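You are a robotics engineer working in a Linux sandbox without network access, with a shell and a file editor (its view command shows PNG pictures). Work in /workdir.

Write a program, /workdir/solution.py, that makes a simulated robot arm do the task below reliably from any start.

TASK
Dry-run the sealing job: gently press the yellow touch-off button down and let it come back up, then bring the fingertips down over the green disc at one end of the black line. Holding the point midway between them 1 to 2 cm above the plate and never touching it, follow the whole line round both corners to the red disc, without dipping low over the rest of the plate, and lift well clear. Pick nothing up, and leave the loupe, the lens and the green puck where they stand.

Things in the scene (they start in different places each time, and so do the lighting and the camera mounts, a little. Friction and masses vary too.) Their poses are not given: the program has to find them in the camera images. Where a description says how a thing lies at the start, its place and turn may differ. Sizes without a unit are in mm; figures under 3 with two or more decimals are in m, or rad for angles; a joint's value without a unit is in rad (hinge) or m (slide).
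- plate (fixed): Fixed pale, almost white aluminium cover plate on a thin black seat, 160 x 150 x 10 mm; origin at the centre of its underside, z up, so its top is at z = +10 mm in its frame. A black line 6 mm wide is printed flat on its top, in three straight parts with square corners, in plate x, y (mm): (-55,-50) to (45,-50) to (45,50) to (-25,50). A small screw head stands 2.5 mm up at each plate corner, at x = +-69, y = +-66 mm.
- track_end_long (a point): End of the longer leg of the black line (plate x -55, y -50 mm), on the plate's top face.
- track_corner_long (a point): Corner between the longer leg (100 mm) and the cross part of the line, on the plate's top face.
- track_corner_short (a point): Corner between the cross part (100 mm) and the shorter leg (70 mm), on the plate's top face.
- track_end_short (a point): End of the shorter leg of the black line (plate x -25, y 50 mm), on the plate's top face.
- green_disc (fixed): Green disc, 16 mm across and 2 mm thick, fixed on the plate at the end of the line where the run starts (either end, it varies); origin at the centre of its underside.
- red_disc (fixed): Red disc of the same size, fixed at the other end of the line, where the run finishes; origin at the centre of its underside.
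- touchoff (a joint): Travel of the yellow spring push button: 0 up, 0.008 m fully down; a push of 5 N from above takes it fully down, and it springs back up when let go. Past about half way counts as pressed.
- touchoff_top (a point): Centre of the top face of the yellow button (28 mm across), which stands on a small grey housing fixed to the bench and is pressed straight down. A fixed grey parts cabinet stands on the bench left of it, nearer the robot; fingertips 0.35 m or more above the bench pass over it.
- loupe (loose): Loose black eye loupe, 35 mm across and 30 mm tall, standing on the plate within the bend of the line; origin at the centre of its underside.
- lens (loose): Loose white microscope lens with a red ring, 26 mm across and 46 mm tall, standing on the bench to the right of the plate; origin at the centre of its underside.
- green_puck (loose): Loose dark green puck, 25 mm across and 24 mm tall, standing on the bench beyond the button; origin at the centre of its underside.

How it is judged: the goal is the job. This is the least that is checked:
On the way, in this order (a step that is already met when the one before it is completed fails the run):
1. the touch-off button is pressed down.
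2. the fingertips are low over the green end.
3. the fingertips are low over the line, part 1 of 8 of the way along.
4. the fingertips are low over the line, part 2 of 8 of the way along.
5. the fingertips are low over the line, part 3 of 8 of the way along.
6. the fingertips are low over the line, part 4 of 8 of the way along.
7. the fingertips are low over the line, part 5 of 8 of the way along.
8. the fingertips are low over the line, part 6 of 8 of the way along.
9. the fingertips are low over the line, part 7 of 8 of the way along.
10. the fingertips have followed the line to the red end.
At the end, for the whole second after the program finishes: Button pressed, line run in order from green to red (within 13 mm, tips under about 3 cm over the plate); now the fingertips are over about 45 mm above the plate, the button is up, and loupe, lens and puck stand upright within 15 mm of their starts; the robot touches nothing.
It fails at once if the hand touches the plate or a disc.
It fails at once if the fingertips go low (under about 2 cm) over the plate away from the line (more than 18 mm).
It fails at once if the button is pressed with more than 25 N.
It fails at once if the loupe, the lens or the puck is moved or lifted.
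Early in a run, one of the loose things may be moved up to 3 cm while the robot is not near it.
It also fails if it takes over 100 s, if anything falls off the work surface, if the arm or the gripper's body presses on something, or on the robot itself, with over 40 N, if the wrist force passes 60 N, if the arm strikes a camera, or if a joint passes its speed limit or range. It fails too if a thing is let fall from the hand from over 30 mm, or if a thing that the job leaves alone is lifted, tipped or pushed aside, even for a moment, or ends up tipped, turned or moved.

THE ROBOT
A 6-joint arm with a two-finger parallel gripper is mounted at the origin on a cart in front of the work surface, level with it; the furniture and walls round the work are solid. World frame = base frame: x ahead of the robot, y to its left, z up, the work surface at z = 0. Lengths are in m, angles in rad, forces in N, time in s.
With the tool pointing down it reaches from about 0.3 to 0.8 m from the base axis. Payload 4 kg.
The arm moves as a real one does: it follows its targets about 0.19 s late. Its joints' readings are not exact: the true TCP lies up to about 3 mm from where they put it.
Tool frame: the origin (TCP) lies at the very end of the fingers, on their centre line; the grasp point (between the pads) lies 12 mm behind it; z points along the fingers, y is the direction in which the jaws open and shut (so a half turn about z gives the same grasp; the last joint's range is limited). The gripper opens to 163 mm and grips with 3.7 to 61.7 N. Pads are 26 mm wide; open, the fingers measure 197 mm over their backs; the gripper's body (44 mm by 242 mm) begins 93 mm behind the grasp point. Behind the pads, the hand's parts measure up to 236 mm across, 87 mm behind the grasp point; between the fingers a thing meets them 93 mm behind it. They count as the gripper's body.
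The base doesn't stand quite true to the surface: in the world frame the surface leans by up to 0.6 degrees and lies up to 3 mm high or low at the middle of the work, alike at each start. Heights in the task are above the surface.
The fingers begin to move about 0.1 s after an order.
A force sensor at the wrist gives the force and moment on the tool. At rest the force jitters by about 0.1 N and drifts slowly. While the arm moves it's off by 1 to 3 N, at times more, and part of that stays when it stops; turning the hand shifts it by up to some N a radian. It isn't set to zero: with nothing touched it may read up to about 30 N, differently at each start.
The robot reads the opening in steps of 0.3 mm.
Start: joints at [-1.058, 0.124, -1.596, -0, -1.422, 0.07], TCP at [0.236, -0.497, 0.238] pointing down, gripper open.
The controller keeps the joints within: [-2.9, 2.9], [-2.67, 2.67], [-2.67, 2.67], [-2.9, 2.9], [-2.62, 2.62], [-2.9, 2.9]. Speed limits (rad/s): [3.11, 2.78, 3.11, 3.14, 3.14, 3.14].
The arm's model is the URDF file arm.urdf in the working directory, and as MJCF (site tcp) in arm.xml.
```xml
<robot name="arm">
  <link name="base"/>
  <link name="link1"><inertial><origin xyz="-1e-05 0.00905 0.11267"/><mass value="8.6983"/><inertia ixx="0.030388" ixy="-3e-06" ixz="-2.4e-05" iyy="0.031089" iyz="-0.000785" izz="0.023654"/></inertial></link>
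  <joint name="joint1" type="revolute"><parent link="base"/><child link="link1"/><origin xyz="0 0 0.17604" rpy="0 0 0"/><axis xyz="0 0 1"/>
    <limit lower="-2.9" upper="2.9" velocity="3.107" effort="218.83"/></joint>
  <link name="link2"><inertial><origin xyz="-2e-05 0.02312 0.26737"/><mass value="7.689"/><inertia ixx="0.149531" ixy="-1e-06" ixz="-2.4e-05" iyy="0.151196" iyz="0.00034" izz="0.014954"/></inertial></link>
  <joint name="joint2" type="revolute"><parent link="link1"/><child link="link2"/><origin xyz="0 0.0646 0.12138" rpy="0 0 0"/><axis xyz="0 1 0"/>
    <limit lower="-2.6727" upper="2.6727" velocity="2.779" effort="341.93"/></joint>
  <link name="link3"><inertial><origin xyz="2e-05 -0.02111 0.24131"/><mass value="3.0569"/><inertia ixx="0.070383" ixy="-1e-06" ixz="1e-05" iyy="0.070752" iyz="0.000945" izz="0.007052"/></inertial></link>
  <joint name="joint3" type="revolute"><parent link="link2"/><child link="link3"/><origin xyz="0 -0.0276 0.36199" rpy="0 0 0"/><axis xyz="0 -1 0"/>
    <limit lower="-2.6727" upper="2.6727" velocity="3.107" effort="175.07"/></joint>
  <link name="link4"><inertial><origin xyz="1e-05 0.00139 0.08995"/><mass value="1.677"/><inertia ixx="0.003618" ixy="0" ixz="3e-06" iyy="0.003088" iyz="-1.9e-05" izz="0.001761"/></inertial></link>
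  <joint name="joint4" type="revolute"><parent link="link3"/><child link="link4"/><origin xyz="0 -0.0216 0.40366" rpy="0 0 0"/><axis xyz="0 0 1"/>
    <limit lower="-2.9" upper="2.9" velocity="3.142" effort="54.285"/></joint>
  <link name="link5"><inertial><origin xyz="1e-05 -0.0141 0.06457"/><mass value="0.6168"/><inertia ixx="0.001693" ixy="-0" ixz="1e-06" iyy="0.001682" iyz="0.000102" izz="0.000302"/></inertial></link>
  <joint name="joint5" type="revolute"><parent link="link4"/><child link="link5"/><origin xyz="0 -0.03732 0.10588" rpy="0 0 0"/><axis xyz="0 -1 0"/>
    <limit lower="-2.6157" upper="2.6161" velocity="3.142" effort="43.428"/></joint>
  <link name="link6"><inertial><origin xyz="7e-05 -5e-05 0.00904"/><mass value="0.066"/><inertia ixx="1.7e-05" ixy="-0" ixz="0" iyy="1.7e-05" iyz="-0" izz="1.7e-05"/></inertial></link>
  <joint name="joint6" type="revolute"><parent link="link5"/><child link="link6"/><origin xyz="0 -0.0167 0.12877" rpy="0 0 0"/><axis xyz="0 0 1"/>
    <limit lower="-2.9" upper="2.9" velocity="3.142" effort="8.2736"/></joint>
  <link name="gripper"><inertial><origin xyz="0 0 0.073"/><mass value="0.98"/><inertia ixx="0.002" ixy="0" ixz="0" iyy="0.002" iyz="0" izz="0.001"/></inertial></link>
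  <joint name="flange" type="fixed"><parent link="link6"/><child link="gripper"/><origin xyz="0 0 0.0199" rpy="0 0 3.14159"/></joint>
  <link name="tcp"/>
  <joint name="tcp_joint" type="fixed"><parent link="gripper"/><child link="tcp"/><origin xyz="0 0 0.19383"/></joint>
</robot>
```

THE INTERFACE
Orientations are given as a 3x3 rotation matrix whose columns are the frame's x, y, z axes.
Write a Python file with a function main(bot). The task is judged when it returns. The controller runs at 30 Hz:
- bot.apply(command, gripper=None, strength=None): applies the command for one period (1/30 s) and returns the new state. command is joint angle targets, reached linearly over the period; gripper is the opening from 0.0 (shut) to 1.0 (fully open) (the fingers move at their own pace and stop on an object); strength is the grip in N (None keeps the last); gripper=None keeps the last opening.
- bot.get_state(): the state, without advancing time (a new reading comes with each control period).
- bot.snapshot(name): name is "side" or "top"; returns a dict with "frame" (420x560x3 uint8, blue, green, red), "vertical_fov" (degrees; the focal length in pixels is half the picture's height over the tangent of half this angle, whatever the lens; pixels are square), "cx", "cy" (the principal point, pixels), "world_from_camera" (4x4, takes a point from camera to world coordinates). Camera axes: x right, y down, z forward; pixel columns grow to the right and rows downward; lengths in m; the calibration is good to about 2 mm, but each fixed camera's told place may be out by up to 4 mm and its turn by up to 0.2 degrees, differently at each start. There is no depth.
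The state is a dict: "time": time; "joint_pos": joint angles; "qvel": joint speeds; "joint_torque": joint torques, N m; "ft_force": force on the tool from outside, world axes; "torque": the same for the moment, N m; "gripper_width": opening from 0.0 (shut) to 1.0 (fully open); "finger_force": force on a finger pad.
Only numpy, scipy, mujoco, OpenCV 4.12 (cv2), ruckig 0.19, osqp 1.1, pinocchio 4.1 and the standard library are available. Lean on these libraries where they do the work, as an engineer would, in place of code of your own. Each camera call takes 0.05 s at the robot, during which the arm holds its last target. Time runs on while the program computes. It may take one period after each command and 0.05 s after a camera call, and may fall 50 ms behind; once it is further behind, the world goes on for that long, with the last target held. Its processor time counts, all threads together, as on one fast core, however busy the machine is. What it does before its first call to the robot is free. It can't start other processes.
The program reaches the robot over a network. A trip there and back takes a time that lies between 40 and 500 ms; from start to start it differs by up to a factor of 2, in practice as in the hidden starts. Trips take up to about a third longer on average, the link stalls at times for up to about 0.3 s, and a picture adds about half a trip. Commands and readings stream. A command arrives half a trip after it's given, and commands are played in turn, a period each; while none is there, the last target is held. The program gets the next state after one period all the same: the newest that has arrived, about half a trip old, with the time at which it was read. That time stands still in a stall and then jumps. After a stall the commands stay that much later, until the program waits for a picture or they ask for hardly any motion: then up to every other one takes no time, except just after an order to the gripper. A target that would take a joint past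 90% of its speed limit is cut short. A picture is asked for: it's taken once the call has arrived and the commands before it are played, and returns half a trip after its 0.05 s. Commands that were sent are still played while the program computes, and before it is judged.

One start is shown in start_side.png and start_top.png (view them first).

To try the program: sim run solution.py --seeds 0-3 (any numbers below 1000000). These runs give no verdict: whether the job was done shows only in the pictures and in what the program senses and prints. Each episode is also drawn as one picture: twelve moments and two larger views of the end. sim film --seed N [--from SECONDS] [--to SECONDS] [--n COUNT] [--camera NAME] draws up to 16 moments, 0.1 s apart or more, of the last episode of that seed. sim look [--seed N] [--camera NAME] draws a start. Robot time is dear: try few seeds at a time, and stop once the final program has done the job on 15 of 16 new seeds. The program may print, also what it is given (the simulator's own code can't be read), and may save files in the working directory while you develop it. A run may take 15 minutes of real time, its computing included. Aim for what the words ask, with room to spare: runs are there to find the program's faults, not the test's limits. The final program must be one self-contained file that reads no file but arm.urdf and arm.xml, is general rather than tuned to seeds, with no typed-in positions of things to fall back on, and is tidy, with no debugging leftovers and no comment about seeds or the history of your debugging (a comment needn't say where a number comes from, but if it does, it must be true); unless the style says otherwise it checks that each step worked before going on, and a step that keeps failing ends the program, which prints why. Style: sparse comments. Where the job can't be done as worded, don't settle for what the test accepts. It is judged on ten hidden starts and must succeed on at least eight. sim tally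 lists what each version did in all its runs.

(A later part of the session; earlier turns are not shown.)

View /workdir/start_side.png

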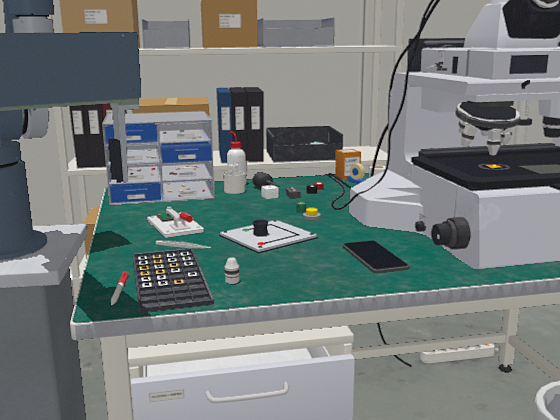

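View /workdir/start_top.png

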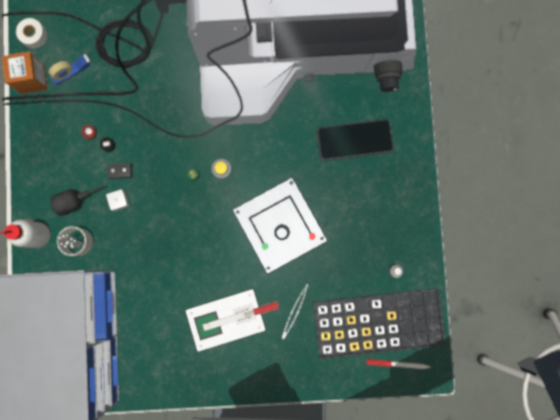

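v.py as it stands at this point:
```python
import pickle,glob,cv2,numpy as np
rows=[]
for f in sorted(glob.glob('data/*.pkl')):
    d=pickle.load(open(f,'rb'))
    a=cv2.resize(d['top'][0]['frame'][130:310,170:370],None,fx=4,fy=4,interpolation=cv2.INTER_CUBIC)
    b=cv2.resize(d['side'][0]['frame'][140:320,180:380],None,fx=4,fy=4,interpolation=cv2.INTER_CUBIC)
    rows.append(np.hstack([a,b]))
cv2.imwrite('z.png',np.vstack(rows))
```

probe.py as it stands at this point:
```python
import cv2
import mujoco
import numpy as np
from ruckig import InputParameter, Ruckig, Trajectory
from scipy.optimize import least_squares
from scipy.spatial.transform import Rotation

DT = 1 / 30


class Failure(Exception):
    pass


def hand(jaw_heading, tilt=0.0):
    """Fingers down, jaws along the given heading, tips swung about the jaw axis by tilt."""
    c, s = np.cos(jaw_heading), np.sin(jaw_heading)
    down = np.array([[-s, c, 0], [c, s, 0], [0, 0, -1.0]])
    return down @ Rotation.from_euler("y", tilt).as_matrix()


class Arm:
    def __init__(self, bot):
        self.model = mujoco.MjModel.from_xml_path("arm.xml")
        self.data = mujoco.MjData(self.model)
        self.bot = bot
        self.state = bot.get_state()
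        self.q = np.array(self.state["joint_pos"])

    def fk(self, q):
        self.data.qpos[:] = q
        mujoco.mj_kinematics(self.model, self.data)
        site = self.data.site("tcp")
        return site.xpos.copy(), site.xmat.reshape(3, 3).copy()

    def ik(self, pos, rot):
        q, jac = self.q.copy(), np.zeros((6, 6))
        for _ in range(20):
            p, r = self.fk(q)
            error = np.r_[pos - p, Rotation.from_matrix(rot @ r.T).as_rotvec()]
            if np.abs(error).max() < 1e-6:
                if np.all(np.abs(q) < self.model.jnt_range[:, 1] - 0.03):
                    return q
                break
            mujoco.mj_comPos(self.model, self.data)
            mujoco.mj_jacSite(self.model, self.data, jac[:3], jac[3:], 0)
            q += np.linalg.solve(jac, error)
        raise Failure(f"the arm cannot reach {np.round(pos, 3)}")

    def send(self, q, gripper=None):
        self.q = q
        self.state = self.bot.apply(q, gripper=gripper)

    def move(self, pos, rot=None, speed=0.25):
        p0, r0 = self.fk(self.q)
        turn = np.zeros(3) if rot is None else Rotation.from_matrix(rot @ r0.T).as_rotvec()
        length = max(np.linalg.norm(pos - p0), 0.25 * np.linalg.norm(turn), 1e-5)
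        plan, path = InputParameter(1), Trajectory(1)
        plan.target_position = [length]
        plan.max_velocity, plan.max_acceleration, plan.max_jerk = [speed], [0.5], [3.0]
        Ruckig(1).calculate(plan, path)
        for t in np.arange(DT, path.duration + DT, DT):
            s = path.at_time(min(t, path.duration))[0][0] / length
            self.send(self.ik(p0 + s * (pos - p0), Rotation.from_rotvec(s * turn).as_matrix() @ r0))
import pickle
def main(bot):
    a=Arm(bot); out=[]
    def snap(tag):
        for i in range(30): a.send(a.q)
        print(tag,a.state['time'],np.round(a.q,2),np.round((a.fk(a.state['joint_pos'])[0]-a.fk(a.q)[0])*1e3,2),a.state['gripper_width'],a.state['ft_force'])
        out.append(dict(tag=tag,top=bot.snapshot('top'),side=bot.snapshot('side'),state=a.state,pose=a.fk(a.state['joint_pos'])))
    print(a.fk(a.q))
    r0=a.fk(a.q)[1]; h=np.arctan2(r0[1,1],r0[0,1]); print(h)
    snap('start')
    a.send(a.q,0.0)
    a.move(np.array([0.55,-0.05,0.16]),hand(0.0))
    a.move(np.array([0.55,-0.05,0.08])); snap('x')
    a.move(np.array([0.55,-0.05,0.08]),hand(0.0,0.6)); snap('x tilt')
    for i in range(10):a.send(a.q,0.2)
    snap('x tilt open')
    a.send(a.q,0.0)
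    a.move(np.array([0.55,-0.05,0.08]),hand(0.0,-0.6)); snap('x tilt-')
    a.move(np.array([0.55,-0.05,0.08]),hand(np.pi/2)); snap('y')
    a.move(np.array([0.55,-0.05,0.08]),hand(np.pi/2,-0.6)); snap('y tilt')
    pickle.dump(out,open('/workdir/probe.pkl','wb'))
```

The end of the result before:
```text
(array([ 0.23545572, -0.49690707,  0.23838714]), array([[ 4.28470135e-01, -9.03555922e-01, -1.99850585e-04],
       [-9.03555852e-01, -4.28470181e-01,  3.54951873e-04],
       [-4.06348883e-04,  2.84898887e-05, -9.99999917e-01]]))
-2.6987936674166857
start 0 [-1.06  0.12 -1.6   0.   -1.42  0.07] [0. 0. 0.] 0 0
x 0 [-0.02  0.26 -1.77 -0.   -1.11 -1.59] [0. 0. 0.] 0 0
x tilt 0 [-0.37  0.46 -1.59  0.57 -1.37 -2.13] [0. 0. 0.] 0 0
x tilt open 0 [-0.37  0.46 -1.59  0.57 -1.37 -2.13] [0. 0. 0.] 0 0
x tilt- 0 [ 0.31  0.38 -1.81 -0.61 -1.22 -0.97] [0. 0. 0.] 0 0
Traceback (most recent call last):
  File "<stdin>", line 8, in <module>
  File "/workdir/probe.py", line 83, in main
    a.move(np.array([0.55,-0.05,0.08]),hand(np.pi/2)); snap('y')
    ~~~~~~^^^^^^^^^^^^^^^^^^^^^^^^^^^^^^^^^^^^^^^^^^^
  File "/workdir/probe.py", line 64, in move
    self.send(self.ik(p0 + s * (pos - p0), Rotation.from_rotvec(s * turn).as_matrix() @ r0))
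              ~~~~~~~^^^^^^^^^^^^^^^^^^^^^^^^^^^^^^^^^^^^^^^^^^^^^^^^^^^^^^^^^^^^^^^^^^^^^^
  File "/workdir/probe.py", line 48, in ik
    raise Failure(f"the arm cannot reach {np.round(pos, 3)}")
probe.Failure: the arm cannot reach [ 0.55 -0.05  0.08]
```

```bash
cd /workdir; sed -i 's#hand(np.pi/2#hand(-np.pi/2#g; s#hand(-np.pi/2,-0.6)#hand(-np.pi/2,0.6)#' probe.py; python3 - <<'E'
import probe,numpy as np
print(probe.hand(-np.pi/2,0.6)[:,2],probe.hand(0,0.6)[:,2])
E
sed -i 's#hand(-np.pi/2,0.6)#hand(-np.pi/2,-0.6)#' probe.py; sim run probe.py --seeds 20
cat > v.py <<'E'
import pickle,cv2,numpy as np
def proj(c,p):
    T=np.linalg.inv(c['world_from_camera']); v=T[:3,:3]@p+T[:3,3]; f=210/np.tan(np.radians(c['vertical_fov'])/2)
    return np.array([c['cx']+f*v[0]/v[2],c['cy']+f*v[1]/v[2]])
d=pickle.load(open('probe.pkl','rb'));cols=[]
for s in d[1:]:
    r=[]
    for n in('top','side'):
        u=proj(s[n],s['pose'][0]); x,y=np.round(u).astype(int)
        im=cv2.resize(s[n]['frame'][y-70:y+50,x-60:x+60],None,fx=4,fy=4,interpolation=cv2.INTER_CUBIC)
        cv2.circle(im,tuple(np.round((u-[x-60,y-70]+.5)*4).astype(int)),3,(255,0,255),-1); r.append(im)
    cols.append(np.hstack(r))
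cv2.imwrite('z.png',np.vstack([np.hstack(cols[i:i+2]) for i in (0,2,4)]))
E
python3 v.py
```

View /workdir/z.png

```text
[ 5.64642473e-01  3.45743799e-17 -8.25335615e-01] [ 0.          0.56464247 -0.82533561]
seed 20: ran (23.87 s)
  peaks (forces smoothed over 0.04 s; joint_speed as a share of its limit): {'wrist_N': 0.91, 'joint_speed': 0.35}
  printed:
    (array([ 0.23542347, -0.4964899 ,  0.23767019]), array([[ 4.28464385e-01, -9.03558359e-01, -7.49690383e-04],
           [-9.03557258e-01, -4.28465035e-01,  1.41266425e-03],
           [-1.59764071e-03,  7.21118669e-05, -9.99998721e-01]]))
    -2.698799361181835
    start 0.925 [-1.06  0.12 -1.6   0.   -1.42  0.07] [-0.   -0.   -0.01] 0.9993387215282881 [16.95604734 -3.45777814  3.37863604]
    x 6.8833 [-0.02  0.26 -1.77 -0.   -1.11 -1.59] [0.05 0.02 0.07] 0.0032819005633112908 [ 16.89767019 -14.66097461   3.39017123]
    x tilt 9.7417 [-0.37  0.46 -1.59  0.57 -1.37 -2.13] [-0.    0.04  0.02] 0.0032819005633112908 [ 16.96772339 -15.17100864  -0.16330225]
    x tilt open 11.6667 [-0.37  0.46 -1.59  0.57 -1.37 -2.13] [-0.    0.01  0.  ] 0.20019593436198876 [ 16.95123178 -15.26328695  -0.11884475]
    x tilt- 15.1583 [ 0.31  0.38 -1.81 -0.61 -1.22 -0.97] [ 0.01 -0.01  0.03] 0.0032819005633112908 [ 16.88276724 -12.22729627   6.41710371]
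    y 19.0583 [-0.02  0.26 -1.77  0.   -1.11 -0.02] [ 0.02 -0.    0.  ] 0.0032819005633112908 [12.49523323 -7.69866966  3.31198448]
    y tilt 21.9333 [-0.02  0.83 -1.1  -0.01 -1.81 -0.01] [-0.03  0.03  0.03] 0.0032819005633112908 [14.69641192 -7.69829498  5.77061883]
seed 20 drawn, picture: /workdir/pics/film_3_20.png
1 run
```

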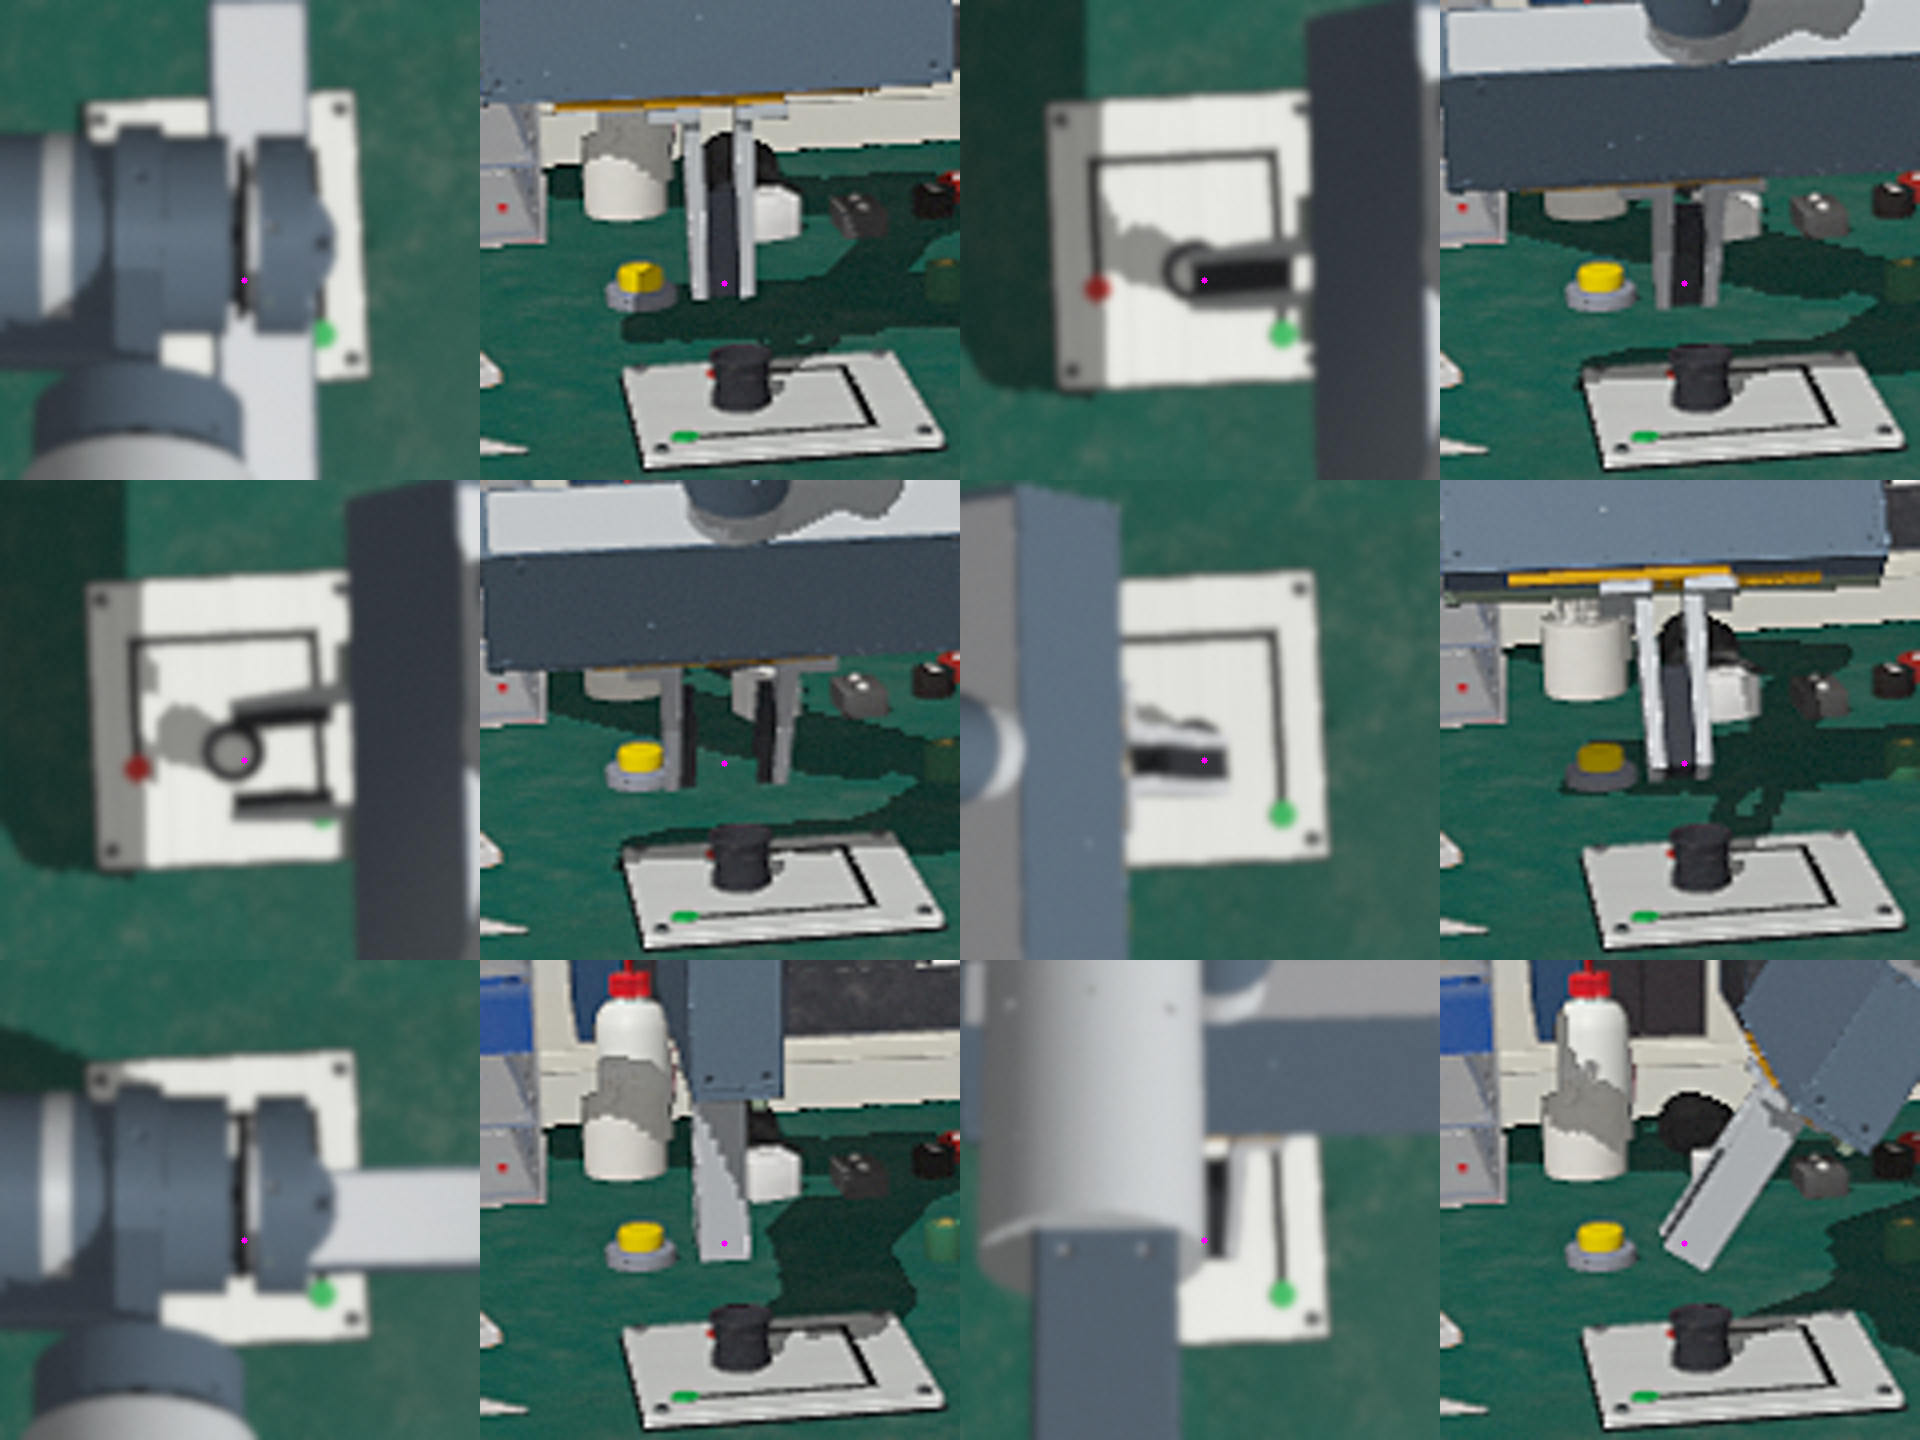

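```bash
cd /workdir; for s in $(seq 26 90); do p=$(sim look --seed $s --camera top | awk '{print $2}'); mv $p looks/top_$s.png; done
cat > reg.py <<'E'
import pickle,cv2,numpy as np,glob
ref=pickle.load(open('data/s1_7797.pkl','rb'))
def K(c):
    f=210/np.tan(np.radians(c['vertical_fov'])/2); return np.array([[f,0,c['cx']],[0,f,c['cy']],[0,0,1]])
def back(c,u,z):
    T=c['world_from_camera']; d=T[:3,:3]@np.linalg.solve(K(c),[u[0],u[1],1]); return T[:3,3]+d*(z-T[2,3])/d[2]
sift=cv2.SIFT_create(contrastThreshold=0.02); c=ref['top'][0]
k0,d0=sift.detectAndCompute(c['frame'],None)
out={}
for f in glob.glob('looks/top_*.png'):
    im=cv2.imread(f); k,d=sift.detectAndCompute(im,None)
    m=[a for a,b in cv2.BFMatcher().knnMatch(d0,d,k=2) if a.distance<.7*b.distance]
    P=np.array([back(c,k0[a.queryIdx].pt,0.005) for a in m]); U=np.array([k[a.trainIdx].pt for a in m])
    Ti=np.linalg.inv(c['world_from_camera'])
    from scipy.optimize import least_squares
    from scipy.spatial.transform import Rotation as R
    def T(x):
        t=c['world_from_camera'].copy(); t[:3,:3]=R.from_rotvec(x[:3]).as_matrix()@t[:3,:3]; t[:3,3]+=x[3:]; return t
    H,inl=cv2.findHomography(P[:,:2],U,cv2.RANSAC,1.5); inl=inl.ravel()>0
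    def res(x):
        t=np.linalg.inv(T(x)); v=(P[inl]@t[:3,:3].T+t[:3,3])@K(c).T
        return np.r_[(v[:,:2]/v[:,2:]-U[inl]).ravel(),x[3:]*50]
    x=least_squares(res,np.zeros(6)).x
    out[int(f[10:-4])]=dict(c,frame=im,world_from_camera=T(x))
pickle.dump(out,open('looks.pkl','wb'))
vis=c['frame'].copy(); vis=cv2.resize(vis,None,fx=2.5,fy=2.5,interpolation=cv2.INTER_CUBIC)
B=[]
for s,cc in sorted(out.items()):
    b,g,r=cc['frame'].astype(float).transpose(2,0,1)
    y=((np.minimum(r,g)-b)/(np.maximum(r,g)+10)>.4).astype(np.uint8); y[:,300:]=0;y[:110]=0
    n,l,st,ce=cv2.connectedComponentsWithStats(y); i=1+np.argmax(st[1:,4]); p=back(cc,ce[i],.028); B.append([s,*p[:2],st[i,4]])
    t=np.linalg.inv(c['world_from_camera']); v=K(c)@(t[:3,:3]@p+t[:3,3]); cv2.circle(vis,tuple((v[:2]/v[2]*2.5).astype(int)),4,(0,0,255),-1)
B=np.array(B); np.set_printoptions(precision=3,suppress=True); print(B.min(0),B.max(0)); print(B[np.argsort(B[:,1]-B[:,2])[:6]]); print(B[np.argsort(-B[:,1])[:4]])
cv2.imwrite('z.png',np.vstack([vis,cv2.resize(ref['side'][0]['frame'][60:270,40:320],None,fx=5,fy=5)]))
E
python3 reg.py
```

View /workdir/z.png

```text
[ 2.     0.455  0.062 98.   ] [ 90.      0.702   0.301 125.   ]
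[[ 18.      0.508   0.301 112.   ]
 [ 79.      0.47    0.257 114.   ]
 [ 82.      0.497   0.275 114.   ]
 [ 17.      0.474   0.237 119.   ]
 [ 54.      0.455   0.203 113.   ]
 [ 76.      0.541   0.28  121.   ]]
[[ 75.      0.702   0.139 102.   ]
 [  3.      0.695   0.162 100.   ]
 [ 50.      0.688   0.11  117.   ]
 [ 64.      0.681   0.085 107.   ]]
```

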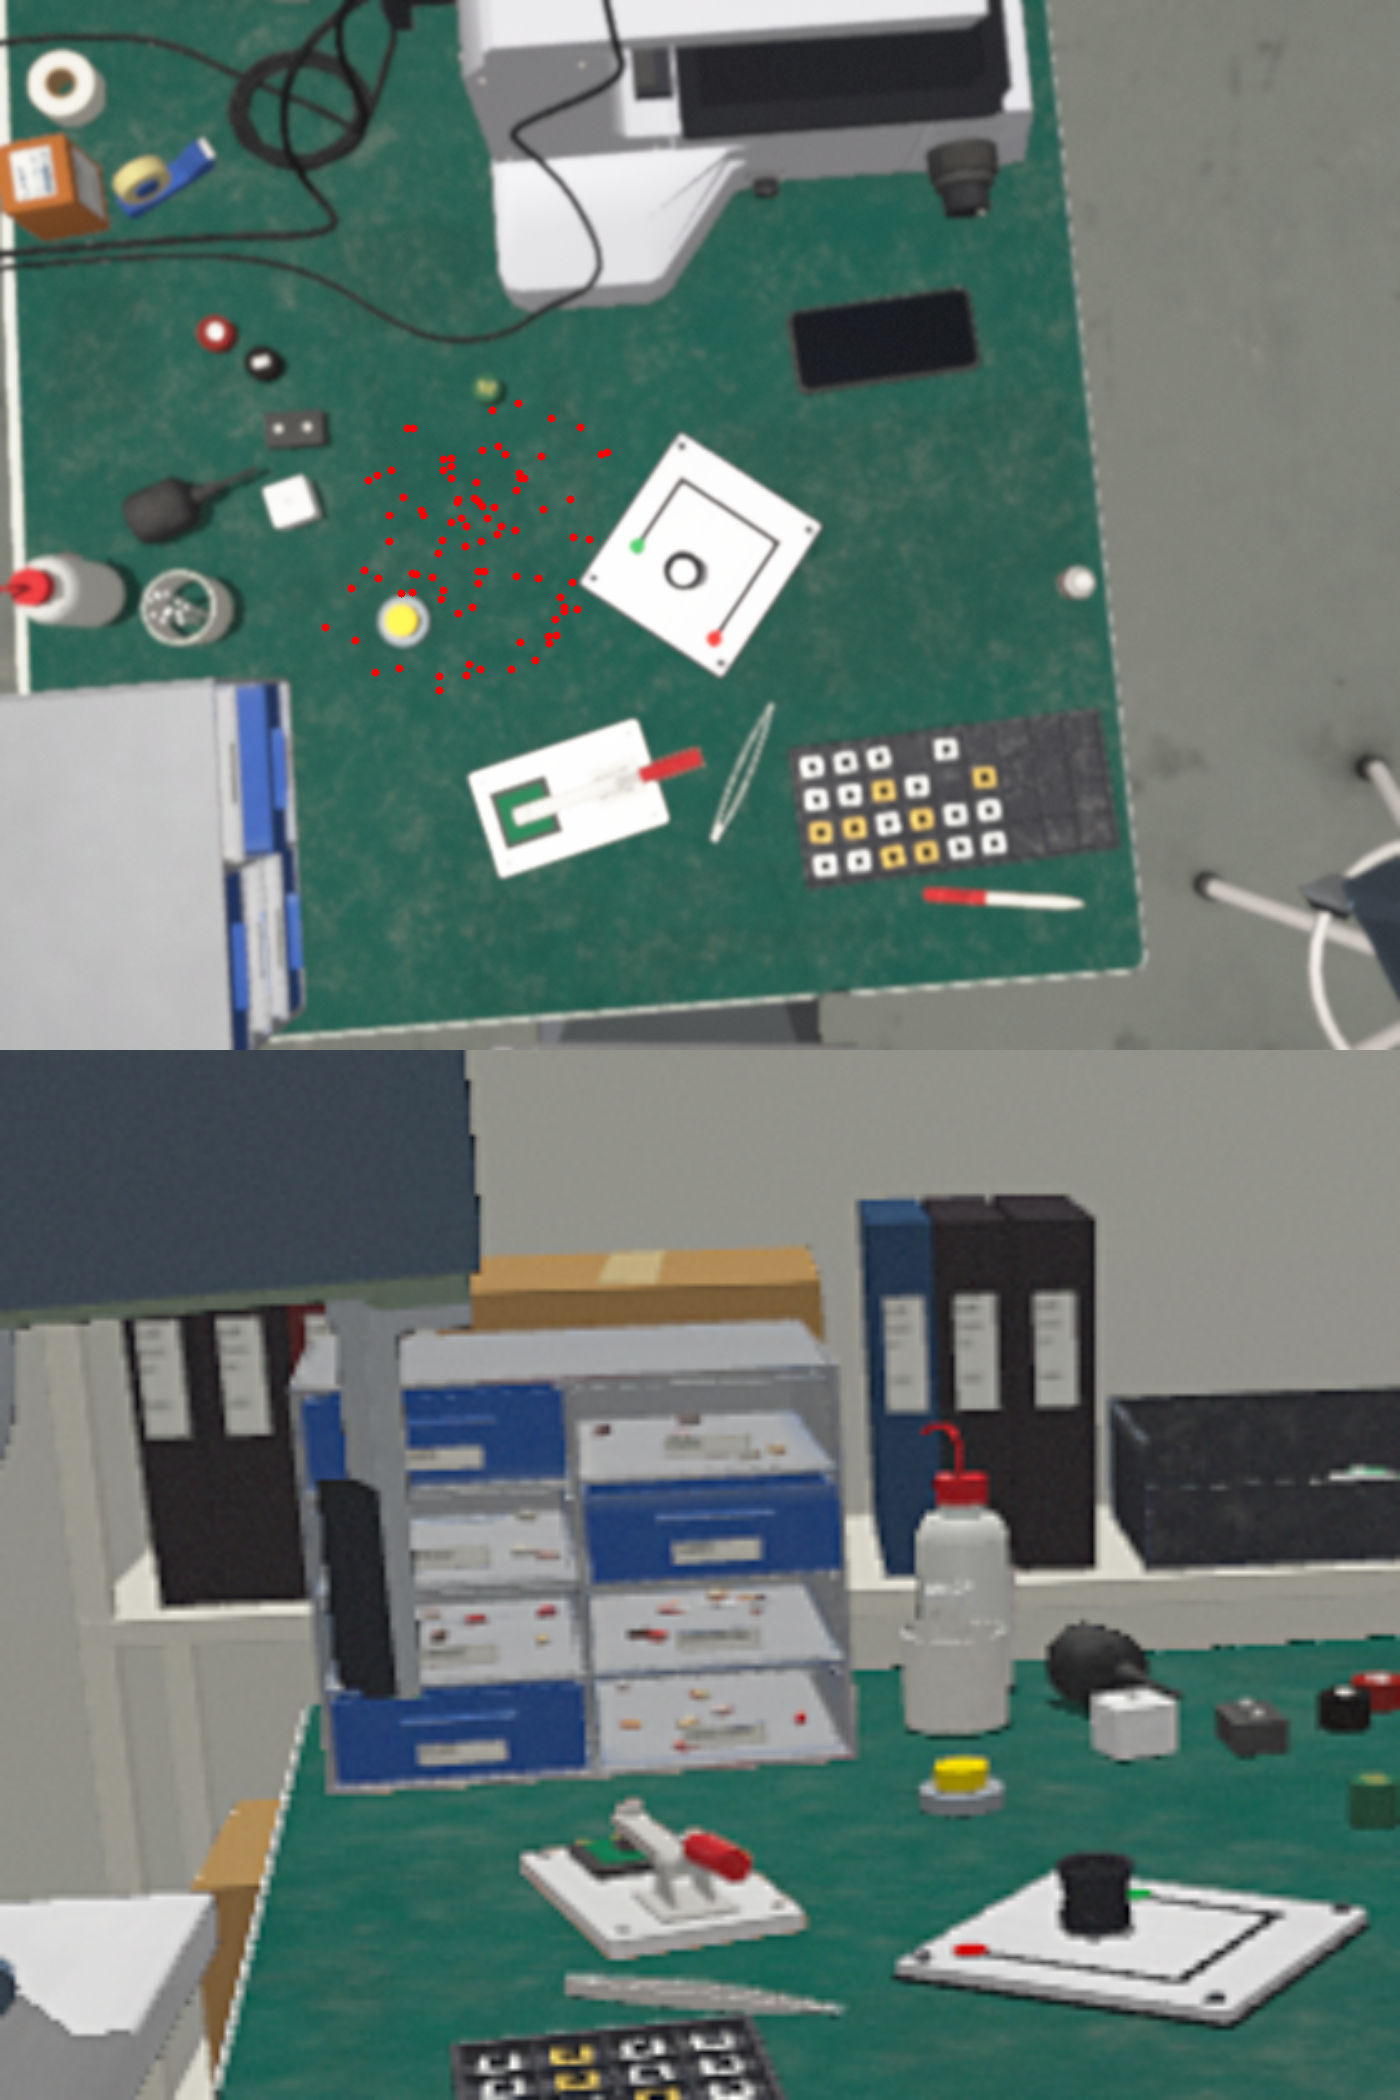

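```bash
cd /workdir; cat > head_part.py <<'E'
"""Sealing dry run: press the touch-off button, then trace the plate's line from green to red.

The top camera, aligned to the arm on the shut finger pads, gives places. The side camera gives
the plate's height relative to the button, and touching the button ties that to the arm.
"""
import cv2
import mujoco
import numpy as np
from ruckig import InputParameter, Ruckig, Trajectory
from scipy.ndimage import map_coordinates
from scipy.optimize import brentq, minimize
from scipy.spatial.transform import Rotation

DT = 1 / 30
UP = np.array([0.0, 0.0, 1.0])

LINE = np.array([[-55, -50, 0], [45, -50, 0], [45, 50, 0], [-25, 50, 0]]) / 1000
PLATE_SIDE, PLATE_THICKNESS = 0.155, 0.010
BUTTON_RADIUS, BUTTON_TRAVEL, BUTTON_FORCE = 0.014, 0.008, 5.0
LOUPE_RADIUS, LOUPE_HEIGHT = 0.0175, 0.030
TIP_HALF_SIZE = np.array([0.013, 0.017])


class Failure(Exception):
    pass


def yaw_matrix(yaw):
    return Rotation.from_euler("z", yaw).as_matrix()


def grid(xs, ys, z=0.0):
    x, y = np.meshgrid(xs, ys, indexing="ij")
    return np.stack([x, y, np.full_like(x, z)], axis=-1)


def leg_points(a, b, step=0.002):
    return np.linspace(a, b, round(np.linalg.norm(b - a) / step) + 1)


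E
cat > vision_part.py <<'E'
class View:
    def __init__(self, shot, shift=0.0):
        self.image = shot["frame"].astype(np.float32)
        pose = np.asarray(shot["world_from_camera"])
        self.rot, self.pos = pose[:3, :3], pose[:3, 3] + shift
        self.focal = len(self.image) / 2 / np.tan(np.radians(shot["vertical_fov"]) / 2)
        self.centre = np.array([shot["cx"], shot["cy"]])
        self.grey = self.image.mean(axis=2)
        # Responds to thin dark marks, but not to the edges of shadows.
        self.ink = cv2.morphologyEx(self.grey, cv2.MORPH_BLACKHAT, np.ones((7, 7), np.uint8))
        blue, green, red = cv2.split(self.image)
        self.yellow = (np.minimum(red, green) - blue) / (np.maximum(red, green) + 10)

    def project(self, points):
        v = (points - self.pos) @ self.rot
        return self.centre + self.focal * v[..., :2] / v[..., 2:]

    def sample(self, image, points):
        pixels = self.project(points)
        return map_coordinates(image, [pixels[..., 1], pixels[..., 0]], order=1, mode="nearest")

    def at_height(self, point, z):
        ray = point - self.pos
        return self.pos + ray * (z - self.pos[2]) / ray[2]


def bench_map(top, image, z, step):
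    """The image resampled on a level plane over the arm's reach, and that plane's points."""
    points = grid(np.arange(0.25, 0.85, step), np.arange(-0.45, 0.45, step), z)
    return top.sample(image, points), points


def best_match(image, points, template):
    scores = cv2.matchTemplate(image, template.astype(np.float32), cv2.TM_CCOEFF_NORMED)
    _, score, _, (col, row) = cv2.minMaxLoc(scores)
    return score, points[row + len(template) // 2, col + len(template) // 2]


def maximise(score, start, steps):
    simplex = np.vstack([start, start + np.diag(steps)])
    fit = minimize(lambda x: -score(x), start, method="Nelder-Mead",
                   options={"initial_simplex": simplex, "xatol": 5e-5, "fatol": 1.0})
    return -fit.fun, fit.x


def line_ink(view, ink, centre, yaw):
    rot = yaw_matrix(yaw)
    return [view.sample(ink, centre + leg_points(a, b) @ rot.T) for a, b in zip(LINE, LINE[1:])]


def find_plate(top, z):
    """Centre of the plate's top face, taken to lie at height z, and the plate's yaw."""
    step = 0.003
    image, points = bench_map(top, np.log(top.image.min(axis=2) + 20), z, step)
    span = np.arange(-38, 39) * step
    outlines = []
    for yaw in np.radians(np.arange(0, 90, 3)):
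        square = np.abs(grid(span, span) @ yaw_matrix(yaw)).max(axis=-1) < PLATE_SIDE / 2
        outlines.append((*best_match(image, points, square), yaw))
    _, centre, yaw = max(outlines, key=lambda outline: outline[0])

    ink = cv2.GaussianBlur(top.ink, (0, 0), 1.0)

    def score(pose):
        return np.concatenate(line_ink(top, ink, np.r_[pose[:2], z], pose[2])).mean()

    fits = [maximise(score, np.r_[centre[:2], yaw + k * np.pi / 2], [0.002, 0.002, 0.03])
            for k in range(4)]
    _, pose = max(fits, key=lambda fit: fit[0])
    centre, yaw = np.r_[pose[:2], z], pose[2]
    if min(np.median(leg) for leg in line_ink(top, top.ink, centre, yaw)) < 20:
        raise Failure("the top camera does not show the plate's line")
    return centre, yaw


def raise_plate(top, side, centre, yaw):
    """Slide the plate along the top camera's ray until its line fits the side view."""
    ink = cv2.GaussianBlur(side.ink, (0, 0), 0.7)

    def score(x):
        place = top.at_height(centre, x[0]) + x[1] * side.rot[:, 0]
        return np.concatenate(line_ink(side, ink, place, yaw)).mean()

    offsets = np.arange(-0.016, 0.017, 0.002)
    start = max(([centre[2] + dz, dx] for dz in offsets for dx in offsets), key=score)
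    contrast, (z, _) = maximise(score, np.array(start), [0.001, 0.001])
    if contrast < 15:
        raise Failure("the side camera does not show the plate's line")
    return top.at_height(centre, z)


def green_to_red(top, centre, yaw):
    corners = centre + LINE @ yaw_matrix(yaw).T
    span = np.linspace(-0.003, 0.003, 5)
    green, red = (top.sample(top.image[..., c], corners[[0, -1], None, None] + grid(span, span))
                  .mean(axis=(1, 2)) for c in (1, 2))
    greenness = (green - red) / (green + red)
    if greenness.max() < 0.08 or greenness.min() > -0.08:
        raise Failure("the line's ends do not show a green and a red disc")
    return corners if greenness[0] > 0 else corners[::-1]


def find_button(top, z):
    step = 0.001
    image, points = bench_map(top, np.clip(top.yellow, 0, 0.5), z, step)
    span = np.arange(-24, 25) * step
    disc = np.linalg.norm(grid(span, span), axis=-1) < BUTTON_RADIUS
    kernel = np.where(disc, 1 / disc.sum(), -1 / (~disc).sum()).astype(np.float32)
    _, contrast, _, (col, row) = cv2.minMaxLoc(cv2.filter2D(image, -1, kernel))
    if contrast < 0.3:
        raise Failure("the top camera does not show the yellow button")
    around = np.s_[row - 20:row + 21, col - 20:col + 21]
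    return np.average(points[around].reshape(-1, 3), axis=0, weights=image[around].ravel())


def raise_button(top, side, centre):
    """Slide the button's top along the top camera's ray until its far rim fits the side view."""
    yellow = np.clip(side.yellow, 0, 0.6)
    right = side.rot[:, 0]
    away = np.cross(UP, right)
    span = np.arange(-0.03, 0.0301, 0.0005)
    patch = side.sample(yellow, centre + span[:, None, None] * UP + span[:, None] * right) > 0.45
    count, _, stats, middles = cv2.connectedComponentsWithStats(patch.astype(np.uint8))
    if count < 2 or stats[1:, cv2.CC_STAT_AREA].max() < 400:
        raise Failure("the side camera does not show the yellow button")
    dx, dz = span[0] + 0.0005 * middles[1 + np.argmax(stats[1:, cv2.CC_STAT_AREA])]
    angles = np.linspace(-0.7, 0.7, 21)[:, None]
    rim = BUTTON_RADIUS * (np.sin(angles) * right + np.cos(angles) * away) + dx * right

    def excess(z):
        return side.sample(yellow, top.at_height(centre, z) + rim).mean() - 0.3

    low = centre[2] + dz - 0.004
    high = low + 0.014
    if not excess(low) > 0 > excess(high):
        raise Failure("the side camera does not show the button's rim")
    return top.at_height(centre, brentq(excess, low, high, xtol=1e-5))


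def find_loupe(top, centre, yaw):
    span = np.arange(-0.06, 0.0601, 0.001)
    places = centre + grid(span, span, 0.8 * LOUPE_HEIGHT).reshape(-1, 3) @ yaw_matrix(yaw).T
    angles = np.linspace(0, 2 * np.pi, 24, endpoint=False)
    ring = 0.83 * LOUPE_RADIUS * np.c_[np.cos(angles), np.sin(angles), 0 * angles]
    darkness = np.sqrt(top.sample(top.ink, places[:, None] + ring))
    best = np.argmax(darkness.mean(axis=1))
    if np.percentile(darkness[best], 20) ** 2 < 15:
        raise Failure("the top camera does not show the loupe")
    return places[best]


def pad_offset(view, pos, rot):
    """How far along the jaw axis the black stripe of the shut pads appears from its true place."""
    face = np.sign((view.pos - pos) @ rot[:, 0]) * TIP_HALF_SIZE[0] * rot[:, 0]
    stripe = pos + face - np.linspace(0.010, 0.040, 16)[:, None] * rot[:, 2]
    offsets = np.arange(-0.016, 0.0161, 0.0002)

    def brightness(across):
        points = stripe + (offsets + across)[:, None, None] * rot[:, 1]
        return np.log(view.sample(view.grey, points).mean(axis=1) + 10)

    left = brightness(-0.0095) - brightness(-0.0055)
    right = brightness(0.0095) - brightness(0.0055)
    edges = np.sqrt(np.clip(left, 0, None) * np.clip(right, 0, None))
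    best = np.argmax(edges)
    if edges[best] < 0.2 or best in (0, len(offsets) - 1):
        raise Failure("the top camera does not show the finger pads")
    return offsets[best]


E
cat head_part.py vision_part.py > vis.py
cat > t.py <<'E'
from vis import *
import pickle,glob,time
np.set_printoptions(precision=4,suppress=True,linewidth=200)
L=pickle.load(open('looks.pkl','rb')); ims=[];S=[]
for s,c in sorted(L.items()):
    t=time.time(); v=View(c)
    try:
        p,y=find_plate(v,.012); cs=green_to_red(v,p,y); b=find_button(v,.025); l=find_loupe(v,p,y)
    except Failure as e: print(s,e); continue
    S.append([*p[:2],np.degrees((y+np.pi)%(2*np.pi)-np.pi),*((l-p)@yaw_matrix(y))[:2],min(np.median(k) for k in line_ink(v,v.ink,p,y)),time.time()-t])
    im=cv2.resize(c['frame'],None,fx=2,fy=2); P=lambda q:tuple(np.round(v.project(q)*2+.5).astype(int))
    for a,d in zip(cs,cs[1:]): cv2.line(im,P(a),P(d),(255,255,0),1)
    cv2.circle(im,P(cs[0]),11,(255,0,0),1); cv2.circle(im,P(l),2,(255,0,255),-1); cv2.circle(im,P(b),2,(255,0,255),-1)
    x,yy=P(p); cr=im[yy-100:yy+100,x-100:x+100].copy(); x,yy=P(b); cr[:44,:44]=im[yy-22:yy+22,x-22:x+22]; ims.append(cr)
S=np.array(S);print(len(S),S.min(0),S.max(0),sep='\n')
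ims+= [ims[0]*0]*(-len(ims)%10)
cv2.imwrite('z.png',np.vstack([np.hstack(ims[i:i+10]) for i in range(0,len(ims),10)]))
pr=pickle.load(open('probe.pkl','rb'))
D=[(d['top'][i],d['side'][i]) for d in [pickle.load(open(f,'rb')) for f in glob.glob('data/*')] for i in (0,1)]+[(pr[0]['top'],pr[0]['side'])]
for a,b in D:
    t,s=View(a),View(b); p,y=find_plate(t,.012); p=raise_plate(t,s,p,y); q=raise_button(t,s,find_button(t,.025)); print(p,y,q,q[2]-p[2])
for s in pr[1:]:
    for n in('top','side'):
        try: print(s['tag'],n,pad_offset(View(s[n]),*s['pose']))
        except Failure as e: print(s['tag'],n,e)
E
python3 t.py
```

```text
89
[  0.5309  -0.2605 -34.2476  -0.023   -0.006   77.5385   0.1355]
[  0.6563   0.0762  33.5482  -0.012    0.007  116.7545   0.1813]
[ 0.5741 -0.0183  0.0114] 5.70654013980239 [0.5151 0.2374 0.0256] 0.014264645910632145
[ 0.5741 -0.0183  0.0114] 5.70654013980239 [0.5151 0.2374 0.0256] 0.01420626765527544
[0.6299 0.0149 0.0084] 0.5374748629386217 [0.4581 0.1808 0.0225] 0.014120909759171463
[0.6299 0.0149 0.0083] 0.5374738546643617 [0.4581 0.1808 0.0225] 0.014159635472835053
[ 0.5764 -0.0435  0.0103] 0.03034397990099936 [0.5155 0.1835 0.022 ] 0.011690897559100133
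x top the top camera does not show the finger pads
x side -0.0008000000000000923
x tilt top -0.0012000000000000899
x tilt side 0.00039999999999990044
x tilt open top the top camera does not show the finger pads
x tilt open side the top camera does not show the finger pads
x tilt- top -0.0032000000000000778
x tilt- side -0.002000000000000085
y top 0.0011999999999998956
y side the top camera does not show the finger pads
y tilt top 0.005599999999999869
y tilt side 0.012799999999999825
```

View /workdir/z.png

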